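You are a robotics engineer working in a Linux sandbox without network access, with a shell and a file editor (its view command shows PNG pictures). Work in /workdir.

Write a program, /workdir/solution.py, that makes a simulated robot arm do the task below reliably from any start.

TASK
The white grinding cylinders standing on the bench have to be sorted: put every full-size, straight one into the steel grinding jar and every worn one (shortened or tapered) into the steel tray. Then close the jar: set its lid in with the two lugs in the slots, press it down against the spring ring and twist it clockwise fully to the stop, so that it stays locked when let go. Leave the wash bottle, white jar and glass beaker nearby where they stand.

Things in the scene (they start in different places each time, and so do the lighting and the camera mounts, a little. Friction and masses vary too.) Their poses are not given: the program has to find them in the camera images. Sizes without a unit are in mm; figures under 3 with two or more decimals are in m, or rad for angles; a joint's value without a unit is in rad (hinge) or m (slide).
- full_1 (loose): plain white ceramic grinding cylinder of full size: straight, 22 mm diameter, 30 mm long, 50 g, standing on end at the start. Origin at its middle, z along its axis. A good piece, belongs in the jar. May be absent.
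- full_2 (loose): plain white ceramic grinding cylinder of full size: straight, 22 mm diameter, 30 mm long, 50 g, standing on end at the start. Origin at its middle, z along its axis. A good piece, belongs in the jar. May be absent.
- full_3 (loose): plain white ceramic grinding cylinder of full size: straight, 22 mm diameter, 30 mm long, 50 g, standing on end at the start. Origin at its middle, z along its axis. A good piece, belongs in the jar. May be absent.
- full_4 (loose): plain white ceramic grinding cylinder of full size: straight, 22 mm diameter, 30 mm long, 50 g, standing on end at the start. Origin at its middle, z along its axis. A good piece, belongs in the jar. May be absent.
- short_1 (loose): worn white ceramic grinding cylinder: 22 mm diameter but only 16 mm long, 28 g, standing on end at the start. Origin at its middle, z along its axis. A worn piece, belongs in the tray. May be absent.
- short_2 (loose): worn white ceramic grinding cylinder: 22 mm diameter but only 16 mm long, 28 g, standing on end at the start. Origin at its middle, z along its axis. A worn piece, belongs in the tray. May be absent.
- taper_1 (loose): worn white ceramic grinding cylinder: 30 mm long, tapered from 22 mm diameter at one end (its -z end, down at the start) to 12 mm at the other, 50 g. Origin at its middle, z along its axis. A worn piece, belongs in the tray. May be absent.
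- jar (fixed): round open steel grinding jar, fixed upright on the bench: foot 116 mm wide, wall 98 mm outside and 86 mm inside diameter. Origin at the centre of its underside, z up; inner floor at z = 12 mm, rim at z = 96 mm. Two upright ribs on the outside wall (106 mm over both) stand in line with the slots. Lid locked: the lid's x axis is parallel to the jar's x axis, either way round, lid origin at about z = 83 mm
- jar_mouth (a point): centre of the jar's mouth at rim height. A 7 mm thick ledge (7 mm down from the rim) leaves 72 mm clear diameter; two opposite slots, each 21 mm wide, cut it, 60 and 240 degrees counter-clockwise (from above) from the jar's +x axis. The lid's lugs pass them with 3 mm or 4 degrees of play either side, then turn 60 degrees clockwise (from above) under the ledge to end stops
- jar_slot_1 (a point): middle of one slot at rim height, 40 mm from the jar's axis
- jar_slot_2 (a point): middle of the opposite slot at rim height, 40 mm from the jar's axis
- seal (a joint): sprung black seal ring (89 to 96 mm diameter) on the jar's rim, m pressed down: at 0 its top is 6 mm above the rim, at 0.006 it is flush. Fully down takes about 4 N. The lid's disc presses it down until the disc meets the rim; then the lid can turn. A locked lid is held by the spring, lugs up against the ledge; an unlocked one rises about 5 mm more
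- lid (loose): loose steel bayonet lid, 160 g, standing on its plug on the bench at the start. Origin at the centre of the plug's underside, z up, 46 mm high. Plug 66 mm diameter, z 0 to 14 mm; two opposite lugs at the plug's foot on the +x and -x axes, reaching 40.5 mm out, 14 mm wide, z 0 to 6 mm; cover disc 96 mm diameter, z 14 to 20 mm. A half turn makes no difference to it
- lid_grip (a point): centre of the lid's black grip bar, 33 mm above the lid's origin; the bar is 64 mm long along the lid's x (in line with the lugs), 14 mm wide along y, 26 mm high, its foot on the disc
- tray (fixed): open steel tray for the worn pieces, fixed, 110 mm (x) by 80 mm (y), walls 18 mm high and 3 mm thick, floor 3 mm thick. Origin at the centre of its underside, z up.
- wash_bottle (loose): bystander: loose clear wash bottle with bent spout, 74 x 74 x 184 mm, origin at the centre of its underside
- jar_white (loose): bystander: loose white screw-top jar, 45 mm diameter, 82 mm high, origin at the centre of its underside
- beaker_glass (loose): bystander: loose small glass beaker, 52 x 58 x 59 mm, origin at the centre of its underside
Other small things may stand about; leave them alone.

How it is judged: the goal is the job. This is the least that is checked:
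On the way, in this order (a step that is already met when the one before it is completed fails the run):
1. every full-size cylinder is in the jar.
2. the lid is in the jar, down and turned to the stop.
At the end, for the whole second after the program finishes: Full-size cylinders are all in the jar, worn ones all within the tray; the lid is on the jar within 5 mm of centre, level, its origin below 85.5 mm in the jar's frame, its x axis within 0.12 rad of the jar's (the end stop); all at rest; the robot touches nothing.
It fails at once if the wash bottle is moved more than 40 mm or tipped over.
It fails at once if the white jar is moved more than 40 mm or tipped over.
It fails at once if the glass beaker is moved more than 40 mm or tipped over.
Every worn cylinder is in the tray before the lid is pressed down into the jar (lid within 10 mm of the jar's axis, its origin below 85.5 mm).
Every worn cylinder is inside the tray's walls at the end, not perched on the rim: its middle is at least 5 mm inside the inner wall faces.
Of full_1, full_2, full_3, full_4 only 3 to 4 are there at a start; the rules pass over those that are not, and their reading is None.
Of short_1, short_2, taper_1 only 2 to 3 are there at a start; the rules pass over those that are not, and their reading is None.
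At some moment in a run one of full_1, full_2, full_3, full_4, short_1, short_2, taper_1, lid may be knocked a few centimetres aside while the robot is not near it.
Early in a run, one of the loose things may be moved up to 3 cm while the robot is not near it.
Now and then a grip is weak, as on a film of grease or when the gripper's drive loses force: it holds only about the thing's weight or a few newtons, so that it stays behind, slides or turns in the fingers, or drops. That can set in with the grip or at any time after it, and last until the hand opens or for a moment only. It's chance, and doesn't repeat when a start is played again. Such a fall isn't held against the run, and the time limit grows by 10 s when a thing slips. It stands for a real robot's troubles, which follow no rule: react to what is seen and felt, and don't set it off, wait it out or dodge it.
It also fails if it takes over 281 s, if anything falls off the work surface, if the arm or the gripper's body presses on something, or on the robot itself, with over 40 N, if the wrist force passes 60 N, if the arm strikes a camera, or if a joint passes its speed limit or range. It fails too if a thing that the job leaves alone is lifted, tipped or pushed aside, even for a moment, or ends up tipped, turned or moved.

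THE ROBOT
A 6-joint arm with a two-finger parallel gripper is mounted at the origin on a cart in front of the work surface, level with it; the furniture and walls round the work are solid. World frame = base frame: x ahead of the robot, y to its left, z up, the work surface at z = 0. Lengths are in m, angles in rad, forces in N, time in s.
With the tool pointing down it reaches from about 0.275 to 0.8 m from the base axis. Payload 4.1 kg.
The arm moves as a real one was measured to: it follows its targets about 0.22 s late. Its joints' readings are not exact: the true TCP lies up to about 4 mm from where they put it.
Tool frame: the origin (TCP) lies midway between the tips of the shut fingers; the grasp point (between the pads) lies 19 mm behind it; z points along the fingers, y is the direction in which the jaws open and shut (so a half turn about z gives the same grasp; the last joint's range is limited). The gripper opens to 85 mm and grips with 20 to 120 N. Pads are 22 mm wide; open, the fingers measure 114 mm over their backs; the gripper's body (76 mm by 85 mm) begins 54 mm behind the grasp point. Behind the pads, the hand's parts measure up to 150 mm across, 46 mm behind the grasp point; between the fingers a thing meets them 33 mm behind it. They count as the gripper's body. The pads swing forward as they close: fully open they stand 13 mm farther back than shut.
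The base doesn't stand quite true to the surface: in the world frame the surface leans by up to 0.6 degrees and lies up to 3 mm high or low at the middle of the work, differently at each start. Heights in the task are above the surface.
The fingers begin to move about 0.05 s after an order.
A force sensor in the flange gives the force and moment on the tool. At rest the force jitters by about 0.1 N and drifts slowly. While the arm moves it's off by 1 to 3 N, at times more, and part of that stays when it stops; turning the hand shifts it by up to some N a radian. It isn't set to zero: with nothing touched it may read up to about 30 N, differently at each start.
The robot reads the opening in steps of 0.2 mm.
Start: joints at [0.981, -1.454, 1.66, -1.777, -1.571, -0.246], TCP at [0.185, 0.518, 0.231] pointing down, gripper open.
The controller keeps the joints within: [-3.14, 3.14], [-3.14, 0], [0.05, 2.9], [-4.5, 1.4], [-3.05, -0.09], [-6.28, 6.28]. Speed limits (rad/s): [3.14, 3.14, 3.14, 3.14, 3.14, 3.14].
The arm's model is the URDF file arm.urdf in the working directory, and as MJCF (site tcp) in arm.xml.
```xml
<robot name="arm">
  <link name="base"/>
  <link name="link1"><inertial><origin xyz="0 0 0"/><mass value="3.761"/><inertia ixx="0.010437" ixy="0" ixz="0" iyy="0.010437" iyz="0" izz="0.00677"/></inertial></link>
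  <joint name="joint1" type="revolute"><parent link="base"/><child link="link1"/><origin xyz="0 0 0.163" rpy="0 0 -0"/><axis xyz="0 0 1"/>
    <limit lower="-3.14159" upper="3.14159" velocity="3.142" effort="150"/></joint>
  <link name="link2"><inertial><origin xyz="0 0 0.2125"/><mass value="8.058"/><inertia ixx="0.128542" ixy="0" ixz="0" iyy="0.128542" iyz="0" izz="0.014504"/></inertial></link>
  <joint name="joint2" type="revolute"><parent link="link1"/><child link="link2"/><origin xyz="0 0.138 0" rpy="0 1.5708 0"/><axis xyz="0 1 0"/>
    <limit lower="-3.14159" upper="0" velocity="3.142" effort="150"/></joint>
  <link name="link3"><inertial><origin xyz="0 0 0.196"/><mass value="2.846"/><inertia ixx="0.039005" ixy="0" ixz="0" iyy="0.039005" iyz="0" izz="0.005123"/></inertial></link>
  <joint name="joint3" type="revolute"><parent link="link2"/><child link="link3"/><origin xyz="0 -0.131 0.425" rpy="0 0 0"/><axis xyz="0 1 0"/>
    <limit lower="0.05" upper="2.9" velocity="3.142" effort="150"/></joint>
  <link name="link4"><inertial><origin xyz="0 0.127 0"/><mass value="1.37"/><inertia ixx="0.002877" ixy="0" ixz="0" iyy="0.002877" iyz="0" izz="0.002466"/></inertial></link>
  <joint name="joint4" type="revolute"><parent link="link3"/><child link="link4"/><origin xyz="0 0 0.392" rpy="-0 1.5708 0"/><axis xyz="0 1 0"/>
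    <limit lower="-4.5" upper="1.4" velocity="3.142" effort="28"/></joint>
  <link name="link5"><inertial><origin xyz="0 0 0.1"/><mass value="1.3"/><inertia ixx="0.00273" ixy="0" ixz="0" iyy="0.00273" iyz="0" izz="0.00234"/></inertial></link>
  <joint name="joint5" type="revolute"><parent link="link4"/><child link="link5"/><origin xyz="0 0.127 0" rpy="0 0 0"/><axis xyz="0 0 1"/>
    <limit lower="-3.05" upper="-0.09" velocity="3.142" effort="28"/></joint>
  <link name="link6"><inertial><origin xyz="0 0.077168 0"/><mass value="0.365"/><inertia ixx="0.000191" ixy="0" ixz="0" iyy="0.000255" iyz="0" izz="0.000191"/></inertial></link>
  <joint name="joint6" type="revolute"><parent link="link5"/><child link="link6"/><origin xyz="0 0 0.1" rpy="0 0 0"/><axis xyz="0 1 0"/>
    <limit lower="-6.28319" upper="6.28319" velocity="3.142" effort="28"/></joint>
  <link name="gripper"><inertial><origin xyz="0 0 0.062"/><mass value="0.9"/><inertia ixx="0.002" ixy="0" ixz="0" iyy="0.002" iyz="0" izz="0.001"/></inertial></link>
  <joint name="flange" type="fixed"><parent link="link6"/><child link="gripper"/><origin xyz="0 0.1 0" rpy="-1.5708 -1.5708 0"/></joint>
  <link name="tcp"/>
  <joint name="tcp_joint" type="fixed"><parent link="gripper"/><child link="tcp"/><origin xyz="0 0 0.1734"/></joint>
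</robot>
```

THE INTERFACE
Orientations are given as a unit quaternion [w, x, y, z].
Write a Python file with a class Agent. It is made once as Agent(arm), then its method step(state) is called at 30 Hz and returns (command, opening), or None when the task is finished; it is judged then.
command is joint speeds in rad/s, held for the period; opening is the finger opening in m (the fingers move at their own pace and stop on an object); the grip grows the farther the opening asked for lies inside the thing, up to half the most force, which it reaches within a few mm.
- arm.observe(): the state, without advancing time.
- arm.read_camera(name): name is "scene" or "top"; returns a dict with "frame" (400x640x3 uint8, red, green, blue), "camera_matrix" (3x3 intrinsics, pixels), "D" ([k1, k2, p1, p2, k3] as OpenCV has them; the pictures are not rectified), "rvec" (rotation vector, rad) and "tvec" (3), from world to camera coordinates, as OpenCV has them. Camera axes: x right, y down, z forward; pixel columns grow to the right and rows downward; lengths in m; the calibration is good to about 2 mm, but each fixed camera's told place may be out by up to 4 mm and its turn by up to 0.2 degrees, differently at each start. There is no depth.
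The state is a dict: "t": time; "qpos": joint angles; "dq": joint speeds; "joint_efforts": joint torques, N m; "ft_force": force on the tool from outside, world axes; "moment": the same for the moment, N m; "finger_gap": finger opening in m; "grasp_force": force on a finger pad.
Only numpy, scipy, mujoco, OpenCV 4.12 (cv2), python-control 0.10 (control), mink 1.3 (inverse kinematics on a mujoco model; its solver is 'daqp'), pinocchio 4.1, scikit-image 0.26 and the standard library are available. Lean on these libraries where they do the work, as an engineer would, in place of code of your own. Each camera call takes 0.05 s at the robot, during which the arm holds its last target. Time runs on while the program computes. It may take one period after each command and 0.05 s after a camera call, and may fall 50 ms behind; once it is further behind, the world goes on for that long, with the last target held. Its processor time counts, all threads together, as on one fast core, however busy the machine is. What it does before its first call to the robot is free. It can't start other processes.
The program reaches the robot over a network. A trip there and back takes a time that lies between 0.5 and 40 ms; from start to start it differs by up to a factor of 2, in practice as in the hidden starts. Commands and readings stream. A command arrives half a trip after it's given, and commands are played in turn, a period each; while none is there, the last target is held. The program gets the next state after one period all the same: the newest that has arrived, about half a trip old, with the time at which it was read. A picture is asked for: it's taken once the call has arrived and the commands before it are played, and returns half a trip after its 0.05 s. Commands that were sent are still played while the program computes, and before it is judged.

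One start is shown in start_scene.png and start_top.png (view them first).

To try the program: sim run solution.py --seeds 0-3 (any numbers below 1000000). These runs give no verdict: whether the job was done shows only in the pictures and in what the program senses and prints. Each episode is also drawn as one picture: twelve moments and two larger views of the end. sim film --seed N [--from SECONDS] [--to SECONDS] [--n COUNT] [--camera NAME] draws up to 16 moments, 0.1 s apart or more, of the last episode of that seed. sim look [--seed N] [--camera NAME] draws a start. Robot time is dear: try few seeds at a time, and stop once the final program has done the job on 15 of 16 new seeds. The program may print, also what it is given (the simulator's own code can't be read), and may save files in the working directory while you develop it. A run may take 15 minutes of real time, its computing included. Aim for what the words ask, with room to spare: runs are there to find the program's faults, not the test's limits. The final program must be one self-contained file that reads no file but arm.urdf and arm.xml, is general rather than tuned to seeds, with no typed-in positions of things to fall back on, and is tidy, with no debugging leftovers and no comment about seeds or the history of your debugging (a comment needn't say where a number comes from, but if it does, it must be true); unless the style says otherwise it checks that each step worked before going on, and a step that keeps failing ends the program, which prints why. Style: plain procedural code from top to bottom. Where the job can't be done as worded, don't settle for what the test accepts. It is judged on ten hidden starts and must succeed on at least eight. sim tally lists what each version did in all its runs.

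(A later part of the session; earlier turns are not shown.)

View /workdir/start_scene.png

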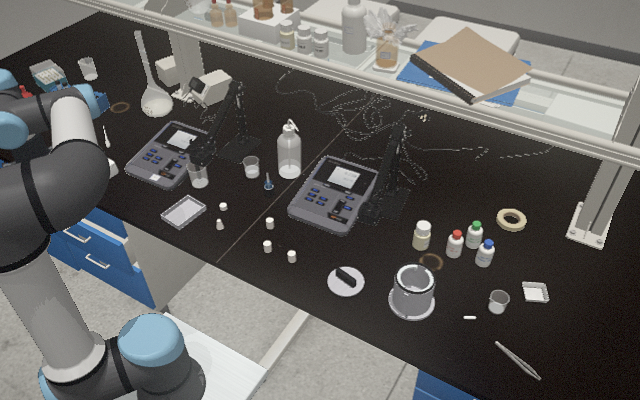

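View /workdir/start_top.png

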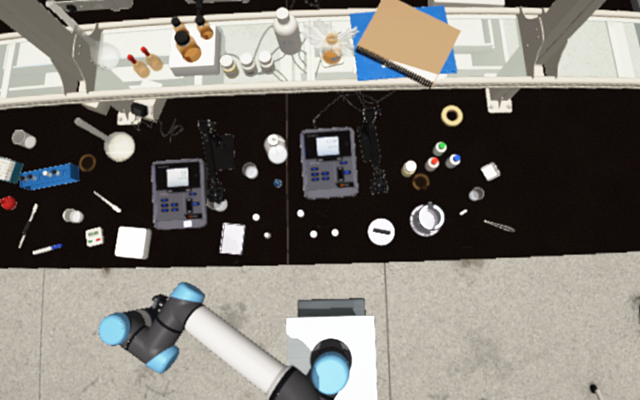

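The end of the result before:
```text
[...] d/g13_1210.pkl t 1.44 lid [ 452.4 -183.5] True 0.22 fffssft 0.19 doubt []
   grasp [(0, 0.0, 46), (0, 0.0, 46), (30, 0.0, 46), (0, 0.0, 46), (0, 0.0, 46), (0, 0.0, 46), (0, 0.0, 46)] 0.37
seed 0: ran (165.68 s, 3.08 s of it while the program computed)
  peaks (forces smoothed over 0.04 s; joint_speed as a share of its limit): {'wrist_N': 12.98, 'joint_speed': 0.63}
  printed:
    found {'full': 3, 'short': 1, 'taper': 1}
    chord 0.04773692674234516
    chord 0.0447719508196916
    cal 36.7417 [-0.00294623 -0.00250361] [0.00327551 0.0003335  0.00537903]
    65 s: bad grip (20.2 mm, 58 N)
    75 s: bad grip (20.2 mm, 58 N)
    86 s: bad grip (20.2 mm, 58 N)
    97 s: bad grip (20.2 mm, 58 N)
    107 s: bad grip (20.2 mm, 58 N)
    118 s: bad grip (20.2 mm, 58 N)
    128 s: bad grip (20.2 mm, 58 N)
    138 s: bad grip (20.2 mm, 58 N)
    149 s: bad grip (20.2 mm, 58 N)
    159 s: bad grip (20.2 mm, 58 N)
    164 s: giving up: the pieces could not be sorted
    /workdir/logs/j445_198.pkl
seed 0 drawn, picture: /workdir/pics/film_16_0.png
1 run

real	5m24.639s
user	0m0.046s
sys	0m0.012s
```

```bash
cd /workdir; cat > lg.py <<'E'
import pickle,numpy as np,sys,cv2
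np.set_printoptions(precision=1,suppress=True,linewidth=220)
log,pics=pickle.load(open(sys.argv[1],'rb'))
def row(r,n): print('%6.2f'%r[0],r[1:4]*1e3,'%.1f'%np.degrees(r[4]),r[5:8]*1e3,'%.1f'%np.degrees(r[8]),'F',r[9:12]-log[0][0][9:12],'M %.2f %.2f %.2f'%tuple(r[12:15]-log[0][0][12:15]),'g %.1f %.0f %.1f'%(r[15]*1e3,r[16],r[17]*1e3),n[-40:])
if len(sys.argv)==2:
    last=None
    for r,n in log:
        if n!=last and not n.endswith('wait'): row(r,n)
        last=n
else:
    a,b,k=map(float,sys.argv[2:5])
    for r,n in [x for x in log if a<=x[0][0]<=b][::int(k)]: row(r,n)
E
python3 lg.py logs/j445_198.pkl | head -75; python3 lg.py logs/j445_198.pkl 64 66 2
```

View /workdir/pics/film_16_0.png

```text
  0.00 [185.4 517.8 231.3] 70.3 [185.4 517.8 231.3] 70.3 F [0. 0. 0.] M 0.00 0.00 0.00 g 85.4 0 0.0 touch_jar/move
  5.74 [ 448.5 -206.7   84. ] -66.3 [ 448.2 -206.1   84.2] -66.3 F [ 1.9 -9.1  0. ] M -0.25 0.24 0.11 g 0.0 0 0.0 touch_jar/feel/settle
  5.81 [ 448.6 -207.    84. ] -66.3 [ 448.3 -206.3   84.1] -66.3 F [ 1.7 -8.6 -0.3] M -0.23 0.25 0.12 g 0.0 0 0.0 touch_jar/feel
  7.81 [ 454.1 -219.5   84. ] -66.3 [ 454.9 -221.3   84. ] -66.3 F [ 0.9 -5.8  0.4] M 0.50 0.55 0.13 g 0.0 1 0.0 touch_jar/feel/back_off
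  8.14 [ 454.  -219.3   84. ] -66.3 [ 454.3 -220.    84. ] -66.3 F [ 1.9 -8.7  0.1] M -0.23 0.24 0.14 g 0.0 0 0.0 touch_jar/move
  8.84 [ 441.2 -190.2   84. ] -66.3 [ 441.8 -191.4   84. ] -66.3 F [ 1.6 -9.  -0.2] M -0.23 0.25 0.11 g 0.0 0 0.0 touch_jar/feel/settle
  9.01 [ 441.1 -189.9   84. ] -66.3 [ 441.4 -190.5   84. ] -66.3 F [ 1.6 -9.3 -0. ] M -0.25 0.28 0.11 g 0.0 0 0.0 touch_jar/feel
 10.78 [ 436.5 -179.4   84.1] -66.3 [ 435.7 -177.6   84.1] -66.3 F [  3.7 -12.9  -1.5] M -1.23 -0.31 0.09 g 0.0 2 0.0 touch_jar/feel/back_off
 11.11 [ 436.7 -179.6   84.1] -66.3 [ 436.3 -178.9   84.1] -66.3 F [ 1.4 -9.2 -0.4] M -0.26 0.25 0.12 g 0.0 0 0.0 touch_jar/move
 11.74 [ 453.5 -195.8   84. ] -66.3 [ 452.6 -195.    84. ] -66.3 F [ 1.9 -9.4 -0.1] M -0.26 0.24 0.12 g 0.0 0 0.0 touch_jar/feel/settle
 11.88 [ 453.8 -195.7   84. ] -66.3 [ 453.3 -195.6   84. ] -66.3 F [ 1.7 -9.1 -0.3] M -0.24 0.24 0.12 g 0.0 0 0.0 touch_jar/feel
 13.18 [ 460.6 -192.8   84. ] -66.3 [ 462.4 -192.    84. ] -66.3 F [ -1.4 -10.2   0.7] M -0.55 1.03 0.12 g -0.0 1 0.0 touch_jar/feel/back_off
 13.51 [ 460.4 -192.8   84. ] -66.3 [ 461.1 -192.6   84. ] -66.3 F [ 1.1 -8.8  0. ] M -0.26 0.28 0.12 g 0.0 0 0.0 touch_jar/move
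 14.18 [ 437.  -203.1   84. ] -66.3 [ 438.2 -202.6   84. ] -66.3 F [ 1.6 -8.7 -0. ] M -0.25 0.26 0.10 g 0.0 0 0.0 touch_jar/feel/settle
 14.31 [ 436.8 -203.2   84. ] -66.3 [ 437.4 -203.    84. ] -66.3 F [ 1.6 -8.9 -0. ] M -0.23 0.26 0.11 g 0.0 0 0.0 touch_jar/feel
 16.44 [ 423.2 -209.1   84. ] -66.3 [ 421.4 -209.9   84. ] -66.3 F [ 5.1 -7.7 -1. ] M 0.12 -0.72 0.12 g -0.0 2 0.0 touch_jar/feel/back_off
 16.77 [ 423.4 -209.1   84. ] -66.3 [ 422.8 -209.4   84. ] -66.3 F [ 1.6 -8.8 -0.3] M -0.23 0.25 0.11 g 0.0 0 0.0 touch_jar/move
 17.11 [ 441.9 -200.9   84.1] -66.3 [ 430.8 -205.9   84. ] -66.3 F [ 1.5 -8.9  0.7] M -0.25 0.25 0.11 g 0.0 0 0.0 touch_jar/rise/move
 17.61 [ 441.9 -201.   135. ] -66.3 [ 442.  -201.3  116.1] -66.3 F [ 1.6 -8.2 -0.2] M -0.24 0.27 0.11 g 0.0 0 0.0 touch_bench/move
 20.57 [ 407.1 -320.5   12. ] 73.8 [ 407.1 -320.5   13.6] 73.8 F [-0.   0.2 -0.1] M 0.00 0.01 -0.00 g 0.0 0 0.0 touch_bench/feel/settle
 20.74 [ 407.1 -320.5   11.9] 73.8 [ 407.1 -320.5   12.4] 73.8 F [-0.3  0.3 -0.1] M 0.02 0.00 -0.02 g 0.0 0 0.0 touch_bench/feel
 23.54 [ 407.1 -320.5    3.7] 73.8 [ 407.1 -320.5    1.7] 73.8 F [-2.1  2.4  5.7] M 0.56 0.45 0.00 g 0.0 3 0.0 touch_bench/feel/back_off
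 23.88 [ 407.1 -320.5    3.8] 73.8 [ 407.1 -320.6    3.3] 73.8 F [-0.5  0.1  0.4] M 0.02 0.01 0.01 g 0.0 0 0.0 touch_bench/rise/move
 24.68 [ 407.1 -320.5  135. ] 73.8 [ 407.8 -321.5  113.1] 73.8 F [-1.   0.6  1. ] M 0.03 0.03 -0.00 g 0.0 0 0.0 touch_bench/move
 27.54 [529.1  43.5  12. ] 0.0 [529.1  43.5  13.6] -0.0 F [ 4.  -3.8  0.2] M -0.21 0.05 0.04 g 0.0 0 0.0 touch_bench/feel/settle
 27.71 [529.1  43.5  11.9] 0.0 [529.1  43.5  12.4] -0.0 F [ 3.5 -3.7  0.3] M -0.20 0.06 0.05 g 0.0 0 0.0 touch_bench/feel
 30.01 [529.1  43.5   5.7] 0.0 [529.1  43.5   3.7] -0.0 F [ 1.4 -3.5  5.4] M -0.11 0.75 0.05 g 0.0 3 0.0 touch_bench/feel/back_off
 30.34 [529.1  43.5   5.8] 0.0 [529.1  43.5   5.3] -0.0 F [ 4.1 -3.8 -0. ] M -0.21 0.03 0.03 g 0.0 0 0.0 touch_bench/rise/move
 31.11 [529.1  43.6 135. ] 0.0 [530.3  43.3 111.6] 0.0 F [ 3.8 -4.3  0.5] M -0.22 0.06 0.03 g 0.0 0 0.0 touch_bench/move
 33.48 [385.1 277.5  12. ] 0.0 [385.1 277.5  13.7] -0.0 F [ 3.9 -3.7 -0.1] M -0.20 0.05 0.05 g 0.0 0 0.0 touch_bench/feel/settle
 33.64 [385.1 277.5  11.9] 0.0 [385.1 277.5  12.4] -0.0 F [ 4.  -3.8 -0.3] M -0.20 0.04 0.04 g 0.0 0 0.0 touch_bench/feel
 35.64 [385.1 277.5   6.9] 0.0 [385.1 277.5   4.9] -0.0 F [ 0.9 -5.6  7.7] M -0.54 0.95 0.04 g 0.0 4 0.0 touch_bench/feel/back_off
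 35.98 [385.1 277.5   7. ] 0.0 [385.1 277.5   6.5] -0.0 F [ 3.7 -4.4  0.3] M -0.21 0.05 0.04 g 0.0 0 0.0 touch_bench/rise/move
 36.74 [385.1 277.5 135.2] 0.0 [386.4 278.  111.7] -0.0 F [ 3.8 -3.8  0.3] M -0.22 0.04 0.04 g 0.0 0 45.8 t_pieces/pick_piece/reach_over/rise/move
 36.94 [385.1 277.5 139.9] -0.0 [385.5 277.7 131.4] 0.0 F [ 4.2 -3.7  0. ] M -0.21 0.07 0.03 g 19.6 0 45.8 sort_pieces/pick_piece/reach_over/move
 38.34 [534.6 102.4 139. ] -10.0 [533.7 103.5 139. ] -9.9 F [ 4.5 -4.9  0.1] M -0.24 0.06 0.05 g 45.8 0 45.8 sort_pieces/pick_piece/reach_over/settle
 38.51 [534.6 102.4 139. ] -10.0 [534.4 102.6 139. ] -10.0 F [ 4.  -4.8 -0. ] M -0.24 0.07 0.06 g 45.8 0 45.8 sort_pieces/pick_piece/move
 40.00 [534.6 102.4   7. ] -10.0 [534.6 102.4   7.8] -10.0 F [ 4.2 -4.5 -0.1] M -0.25 0.07 0.05 g 45.8 0 45.8 sort_pieces/pick_piece/settle
 40.10 [534.6 102.4   7. ] -10.0 [534.6 102.4   7.3] -10.0 F [ 3.8 -4.8 -0.2] M -0.24 0.08 0.05 g 45.8 0 45.8 sort_pieces/pick_piece/grip/set_jaws
 41.03 [534.6 102.4   7.1] -10.0 [534.9 102.4   7.3] -10.0 F [ 3.6 -4.4  3.7] M -0.22 0.20 0.03 g 19.2 59 3.0 sort_pieces/put_in_tray/carry
 44.93 [424.1 361.6  24.4] 12.1 [424.1 361.6  25.2] 12.1 F [ 3.9 -2.7 -0.5] M -0.20 0.01 0.03 g 19.2 59 3.0 sort_pieces/put_in_tray/feel/settle
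 45.03 [424.1 361.6  24.2] 12.1 [424.1 361.6  24.7] 12.1 F [ 3.8 -3.  -0. ] M -0.21 0.02 0.03 g 19.2 59 3.0 sort_pieces/put_in_tray/feel
 47.73 [424.1 361.6  12.4] 12.1 [424.1 361.6  12.4] 12.1 F [ 3.4 -3.1 -0.1] M -0.20 0.02 0.02 g 19.2 59 19.2 sort_pieces/put_in_tray/let_go/set_jaws
 48.27 [424.1 361.6  12.5] 12.1 [424.1 361.6  12.4] 12.1 F [ 3.5 -2.9  0.3] M -0.19 0.03 0.04 g 27.2 0 46.0 t_pieces/pick_piece/reach_over/rise/move
 49.03 [424.2 361.5 140.4] 12.1 [425.2 362.2 117.2] 12.1 F [ 4.6 -3.6  1.3] M -0.19 0.01 0.03 g 46.0 0 46.0 sort_pieces/pick_piece/reach_over/move
 50.33 [536.2 180.3 139.4] 0.0 [535.4 181.7 139.4] 0.1 F [ 3.9 -3.9  0.1] M -0.25 0.04 0.04 g 46.0 0 46.0 sort_pieces/pick_piece/reach_over/settle
 50.50 [536.2 180.3 139.4] 0.0 [536.  180.6 139.4] 0.0 F [ 3.7 -3.8  0. ] M -0.22 0.06 0.04 g 46.0 0 46.0 sort_pieces/pick_piece/move
 51.99 [536.2 180.3   7.4] 0.0 [536.2 180.3   8.2] -0.0 F [ 3.7 -4.3  0.1] M -0.21 0.05 0.05 g 46.0 0 46.0 sort_pieces/pick_piece/settle
 52.06 [536.2 180.3   7.4] 0.0 [536.2 180.3   7.8] -0.0 F [ 3.6 -4.1 -0.3] M -0.23 0.05 0.04 g 46.0 0 46.0 sort_pieces/pick_piece/grip/set_jaws
 52.99 [536.2 180.3   7.5] 0.0 [536.3 180.3   7.6] -0.0 F [ 3.5 -4.3  2.4] M -0.25 0.15 0.04 g 16.5 58 3.0 sort_pieces/put_in_tray/carry
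 56.23 [453.5 367.9  24.4] 12.1 [453.4 367.9  25.1] 12.1 F [ 3.3 -3.4 -0.8] M -0.20 0.05 0.04 g 16.5 58 3.0 sort_pieces/put_in_tray/feel/settle
 56.33 [453.5 367.9  24.2] 12.1 [453.5 367.9  24.7] 12.1 F [ 3.5 -3.2 -0.8] M -0.20 0.04 0.01 g 16.5 58 3.0 sort_pieces/put_in_tray/feel
 59.02 [453.5 367.9  12.4] 12.1 [453.5 367.9  12.5] 12.1 F [ 3.4 -2.5 -0.4] M -0.15 0.03 0.02 g 16.5 58 16.5 sort_pieces/put_in_tray/let_go/set_jaws
 59.56 [453.5 367.9  12.5] 12.1 [453.5 367.9  12.4] 12.1 F [ 3.6 -2.5 -0.1] M -0.19 0.04 0.02 g 24.4 0 46.0 t_pieces/pick_piece/reach_over/rise/move
 60.33 [453.5 367.9 140.4] 12.1 [454.5 368.4 117.3] 12.1 F [ 4.1 -2.5  1.4] M -0.19 0.03 0.04 g 46.0 0 46.0 sort_pieces/pick_piece/reach_over/move
 62.49 [446.8 -27.4 138.3] 0.0 [446.8 -26.7 138.3] 0.0 F [ 3.7 -3.8  0.2] M -0.22 0.06 0.04 g 46.0 0 46.0 sort_pieces/pick_piece/reach_over/settle
 62.56 [446.8 -27.4 138.2] 0.0 [446.8 -27.  138.3] 0.0 F [ 3.7 -4.   0.1] M -0.22 0.07 0.06 g 46.0 0 46.0 sort_pieces/pick_piece/move
 64.05 [446.8 -27.4   6.3] 0.0 [446.8 -27.4   7. ] -0.0 F [ 4.2 -4.   0.3] M -0.21 0.04 0.04 g 46.0 0 46.0 sort_pieces/pick_piece/settle
 64.15 [446.8 -27.4   6.3] 0.0 [446.8 -27.4   6.6] -0.0 F [ 3.7 -4.   0.4] M -0.21 0.05 0.04 g 46.0 0 46.0 sort_pieces/pick_piece/grip/set_jaws
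 64.95 [446.8 -27.4   6.3] 0.0 [447.  -27.5   6.5] 0.0 F [ 3.4 -4.   4.5] M -0.17 0.16 0.04 g 20.2 58 20.2 sort_pieces/recover/let_go/set_jaws
 65.55 [446.8 -27.4   6.4] 0.0 [446.8 -27.4   6.3] -0.0 F [ 3.9 -3.9  0.4] M -0.22 0.04 0.04 g 32.2 0 32.2 sort_pieces/recover/park/rise/move
 66.35 [446.8 -27.4 138.3] 0.0 [448.1 -27.9 116.1] 0.0 F [ 4.5 -3.1  0.5] M -0.22 0.04 0.03 g 32.2 0 32.2 sort_pieces/recover/park/move
 69.45 [185.4 517.8 231.3] 70.3 [185.7 517.1 231.2] 70.2 F [ 0.1  0.3 -0.3] M 0.03 0.00 0.01 g 32.2 0 46.0 sort_pieces/pick_piece/reach_over/move
 73.08 [446.8 -27.3 138.2] 0.0 [446.7 -27.  138.3] 0.0 F [ 3.9 -3.9 -0.2] M -0.22 0.05 0.04 g 46.0 0 46.0 sort_pieces/pick_piece/move
 74.58 [446.8 -27.3   6.3] 0.0 [446.9 -27.3   7. ] -0.0 F [ 3.6 -3.7  0.8] M -0.21 0.06 0.05 g 46.0 0 46.0 sort_pieces/pick_piece/settle
 74.67 [446.8 -27.3   6.3] 0.0 [446.9 -27.3   6.6] -0.0 F [ 3.9 -4.   0.6] M -0.22 0.05 0.04 g 46.0 0 46.0 sort_pieces/pick_piece/grip/set_jaws
 75.47 [446.8 -27.3   6.3] 0.0 [447.1 -27.4   6.5] -0.0 F [ 3.3 -3.6  4. ] M -0.18 0.17 0.05 g 20.2 58 20.2 sort_pieces/recover/let_go/set_jaws
 76.08 [446.8 -27.3   6.4] 0.0 [446.9 -27.3   6.3] -0.0 F [ 3.9 -4.1  0.6] M -0.22 0.05 0.04 g 32.2 0 32.2 sort_pieces/recover/park/rise/move
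 76.88 [446.8 -27.3 138.3] 0.0 [448.2 -27.8 116.1] 0.0 F [ 3.6 -3.9  0.8] M -0.22 0.04 0.04 g 32.2 0 32.2 sort_pieces/recover/park/move
 79.97 [185.4 517.8 231.3] 70.3 [185.7 517.1 231.2] 70.2 F [-0.   0.3 -0.2] M 0.02 0.03 0.03 g 32.2 0 46.0 sort_pieces/pick_piece/reach_over/move
 83.64 [446.8 -27.2 138.2] 0.0 [446.7 -26.9 138.3] 0.0 F [ 3.8 -3.5  0.1] M -0.20 0.05 0.04 g 46.0 0 46.0 sort_pieces/pick_piece/move
 85.14 [446.8 -27.2   6.3] 0.0 [446.8 -27.2   7.1] -0.0 F [ 4.  -4.4  0.4] M -0.20 0.05 0.04 g 46.0 0 46.0 sort_pieces/pick_piece/settle
 85.24 [446.8 -27.2   6.3] 0.0 [446.8 -27.2   6.6] -0.0 F [ 4. -4. -0.] M -0.20 0.05 0.05 g 46.0 0 46.0 sort_pieces/pick_piece/grip/set_jaws
 86.04 [446.8 -27.2   6.3] 0.0 [447.  -27.3   6.5] -0.0 F [ 3.7 -3.7  4.1] M -0.18 0.15 0.03 g 20.2 58 20.2 sort_pieces/recover/let_go/set_jaws
 86.64 [446.8 -27.2   6.4] 0.0 [446.8 -27.2   6.3] -0.0 F [ 4.2 -3.8 -0.1] M -0.22 0.06 0.03 g 32.2 0 32.2 sort_pieces/recover/park/rise/move
 64.02 [446.8 -27.4   6.3] 0.0 [446.8 -27.4   7.3] -0.0 F [ 4.  -3.7 -0.1] M -0.23 0.02 0.03 g 46.0 0 46.0 sort_pieces/pick_piece/settle/wait
 64.08 [446.8 -27.4   6.3] 0.0 [446.8 -27.4   6.8] -0.0 F [ 4.  -4.   0.3] M -0.23 0.05 0.03 g 46.0 0 46.0 sort_pieces/pick_piece/settle
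 64.15 [446.8 -27.4   6.3] 0.0 [446.8 -27.4   6.6] -0.0 F [ 3.7 -4.   0.4] M -0.21 0.05 0.04 g 46.0 0 46.0 sort_pieces/pick_piece/grip/set_jaws
 64.22 [446.8 -27.4   6.3] 0.0 [446.8 -27.4   6.5] -0.0 F [ 3.9 -4.   0.3] M -0.22 0.06 0.04 g 46.0 0 41.5 sort_pieces/pick_piece/grip/set_jaws
 64.28 [446.8 -27.4   6.3] 0.0 [446.8 -27.4   6.4] -0.0 F [ 4.  -4.1  0.3] M -0.23 0.06 0.03 g 43.5 0 37.1 sort_pieces/pick_piece/grip/set_jaws
 64.35 [446.8 -27.4   6.3] 0.0 [446.8 -27.4   6.3] -0.0 F [ 3.7 -4.   0.4] M -0.21 0.06 0.03 g 39.0 0 32.6 sort_pieces/pick_piece/grip/set_jaws
 64.42 [446.8 -27.4   6.3] 0.0 [446.8 -27.4   6.3] -0.0 F [ 3.8 -4.1  0.5] M -0.22 0.06 0.04 g 34.5 0 28.1 sort_pieces/pick_piece/grip/set_jaws
 64.48 [446.8 -27.4   6.3] 0.0 [446.8 -27.4   6.3] -0.0 F [ 3.8 -4.1  0.4] M -0.23 0.06 0.04 g 30.1 0 23.7 sort_pieces/pick_piece/grip/set_jaws
 64.55 [446.8 -27.4   6.3] 0.0 [446.8 -27.4   6.3] -0.0 F [ 3.7 -4.2  0.6] M -0.22 0.06 0.05 g 25.6 0 19.2 sort_pieces/pick_piece/grip/set_jaws
 64.62 [446.8 -27.4   6.3] 0.0 [446.8 -27.4   6.3] 0.0 F [ 1.8 -3.2  8. ] M -0.04 0.55 0.02 g 21.3 20 14.7 sort_pieces/pick_piece/grip/set_jaws
 64.68 [446.8 -27.4   6.3] 0.0 [447.  -27.5   6.5] 0.0 F [ 3.4 -3.9  4.3] M -0.20 0.17 0.04 g 20.2 58 12.5 ort_pieces/pick_piece/grip/set_jaws/wait
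 64.75 [446.8 -27.4   6.3] 0.0 [447.  -27.5   6.5] -0.0 F [ 3.5 -3.9  4.3] M -0.17 0.17 0.03 g 20.2 58 12.5 ort_pieces/pick_piece/grip/set_jaws/wait
 64.82 [446.8 -27.4   6.3] 0.0 [447.  -27.5   6.5] -0.0 F [ 3.5 -4.   4.3] M -0.17 0.15 0.04 g 20.2 58 12.5 ort_pieces/pick_piece/grip/set_jaws/wait
 64.88 [446.8 -27.4   6.3] 0.0 [447.  -27.5   6.5] -0.0 F [ 3.6 -3.9  4.2] M -0.17 0.17 0.05 g 20.2 58 12.5 ort_pieces/pick_piece/grip/set_jaws/wait
 64.95 [446.8 -27.4   6.3] 0.0 [447.  -27.5   6.5] 0.0 F [ 3.4 -4.   4.5] M -0.17 0.16 0.04 g 20.2 58 20.2 sort_pieces/recover/let_go/set_jaws
 65.02 [446.8 -27.4   6.3] 0.0 [447.  -27.5   6.5] -0.0 F [ 3.5 -3.9  4.3] M -0.17 0.16 0.03 g 20.2 58 22.8 sort_pieces/recover/let_go/set_jaws
 65.08 [446.8 -27.4   6.3] 0.0 [446.9 -27.4   6.4] -0.0 F [ 3.8 -3.8  0. ] M -0.22 0.07 0.03 g 21.9 2 25.5 sort_pieces/recover/let_go/set_jaws
 65.15 [446.8 -27.4   6.3] 0.0 [446.8 -27.4   6.3] -0.0 F [ 3.9 -4.1  0.4] M -0.22 0.05 0.04 g 24.6 0 28.2 sort_pieces/recover/let_go/set_jaws
 65.22 [446.8 -27.4   6.3] 0.0 [446.8 -27.4   6.3] -0.0 F [ 3.9 -4.   0.3] M -0.21 0.05 0.04 g 27.4 0 30.8 sort_pieces/recover/let_go/set_jaws
 65.28 [446.8 -27.4   6.3] 0.0 [446.8 -27.4   6.3] -0.0 F [ 3.8 -4.1  0.3] M -0.21 0.05 0.03 g 29.9 0 32.2 sort_pieces/recover/let_go/set_jaws/wait
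 65.35 [446.8 -27.4   6.3] 0.0 [446.8 -27.4   6.3] 0.0 F [ 3.9 -4.   0.4] M -0.21 0.05 0.04 g 32.0 0 32.2 sort_pieces/recover/let_go/set_jaws/wait
 65.42 [446.8 -27.4   6.3] 0.0 [446.8 -27.4   6.3] -0.0 F [ 4.  -4.   0.4] M -0.21 0.05 0.02 g 32.2 0 32.2 sort_pieces/recover/let_go/set_jaws/wait
 65.48 [446.8 -27.4   6.3] 0.0 [446.8 -27.4   6.3] -0.0 F [ 3.9 -4.2  0.3] M -0.22 0.06 0.04 g 32.2 0 32.2 sort_pieces/recover/let_go/set_jaws/wait
 65.55 [446.8 -27.4   6.4] 0.0 [446.8 -27.4   6.3] -0.0 F [ 3.9 -3.9  0.4] M -0.22 0.04 0.04 g 32.2 0 32.2 sort_pieces/recover/park/rise/move
 65.62 [446.8 -27.4   8.4] 0.0 [446.8 -27.4   6.3] -0.0 F [ 4.  -4.1  0.3] M -0.22 0.03 0.03 g 32.2 0 32.2 sort_pieces/recover/park/rise/move
 65.68 [446.8 -27.4  14.8] 0.0 [446.8 -27.4   6.4] -0.0 F [ 4.  -3.8  0.3] M -0.22 0.03 0.03 g 32.2 0 32.2 sort_pieces/recover/park/rise/move
 65.75 [446.8 -27.4  26.4] 0.0 [446.7 -27.4   7. ] -0.0 F [ 3.8 -4.3 -0.3] M -0.23 0.06 0.04 g 32.2 0 32.2 sort_pieces/recover/park/rise/move
 65.82 [446.8 -27.4  42.6] 0.0 [446.7 -27.4   9.5] -0.0 F [ 3.8 -4.2 -0.4] M -0.23 0.08 0.05 g 32.2 0 32.2 sort_pieces/recover/park/rise/move
 65.88 [446.8 -27.4  62. ] 0.0 [446.6 -27.3  14.9] -0.0 F [ 4.1 -3.9 -1.3] M -0.22 0.04 0.04 g 32.2 0 32.2 sort_pieces/recover/park/rise/move
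 65.95 [446.8 -27.4  82.5] 0.0 [446.8 -27.4  24. ] -0.0 F [ 3.7 -3.7 -1.5] M -0.21 0.05 0.05 g 32.2 0 32.2 sort_pieces/recover/park/rise/move
Exception ignored on flushing sys.stdout:
BrokenPipeError: [Errno 32] Broken pipe
```

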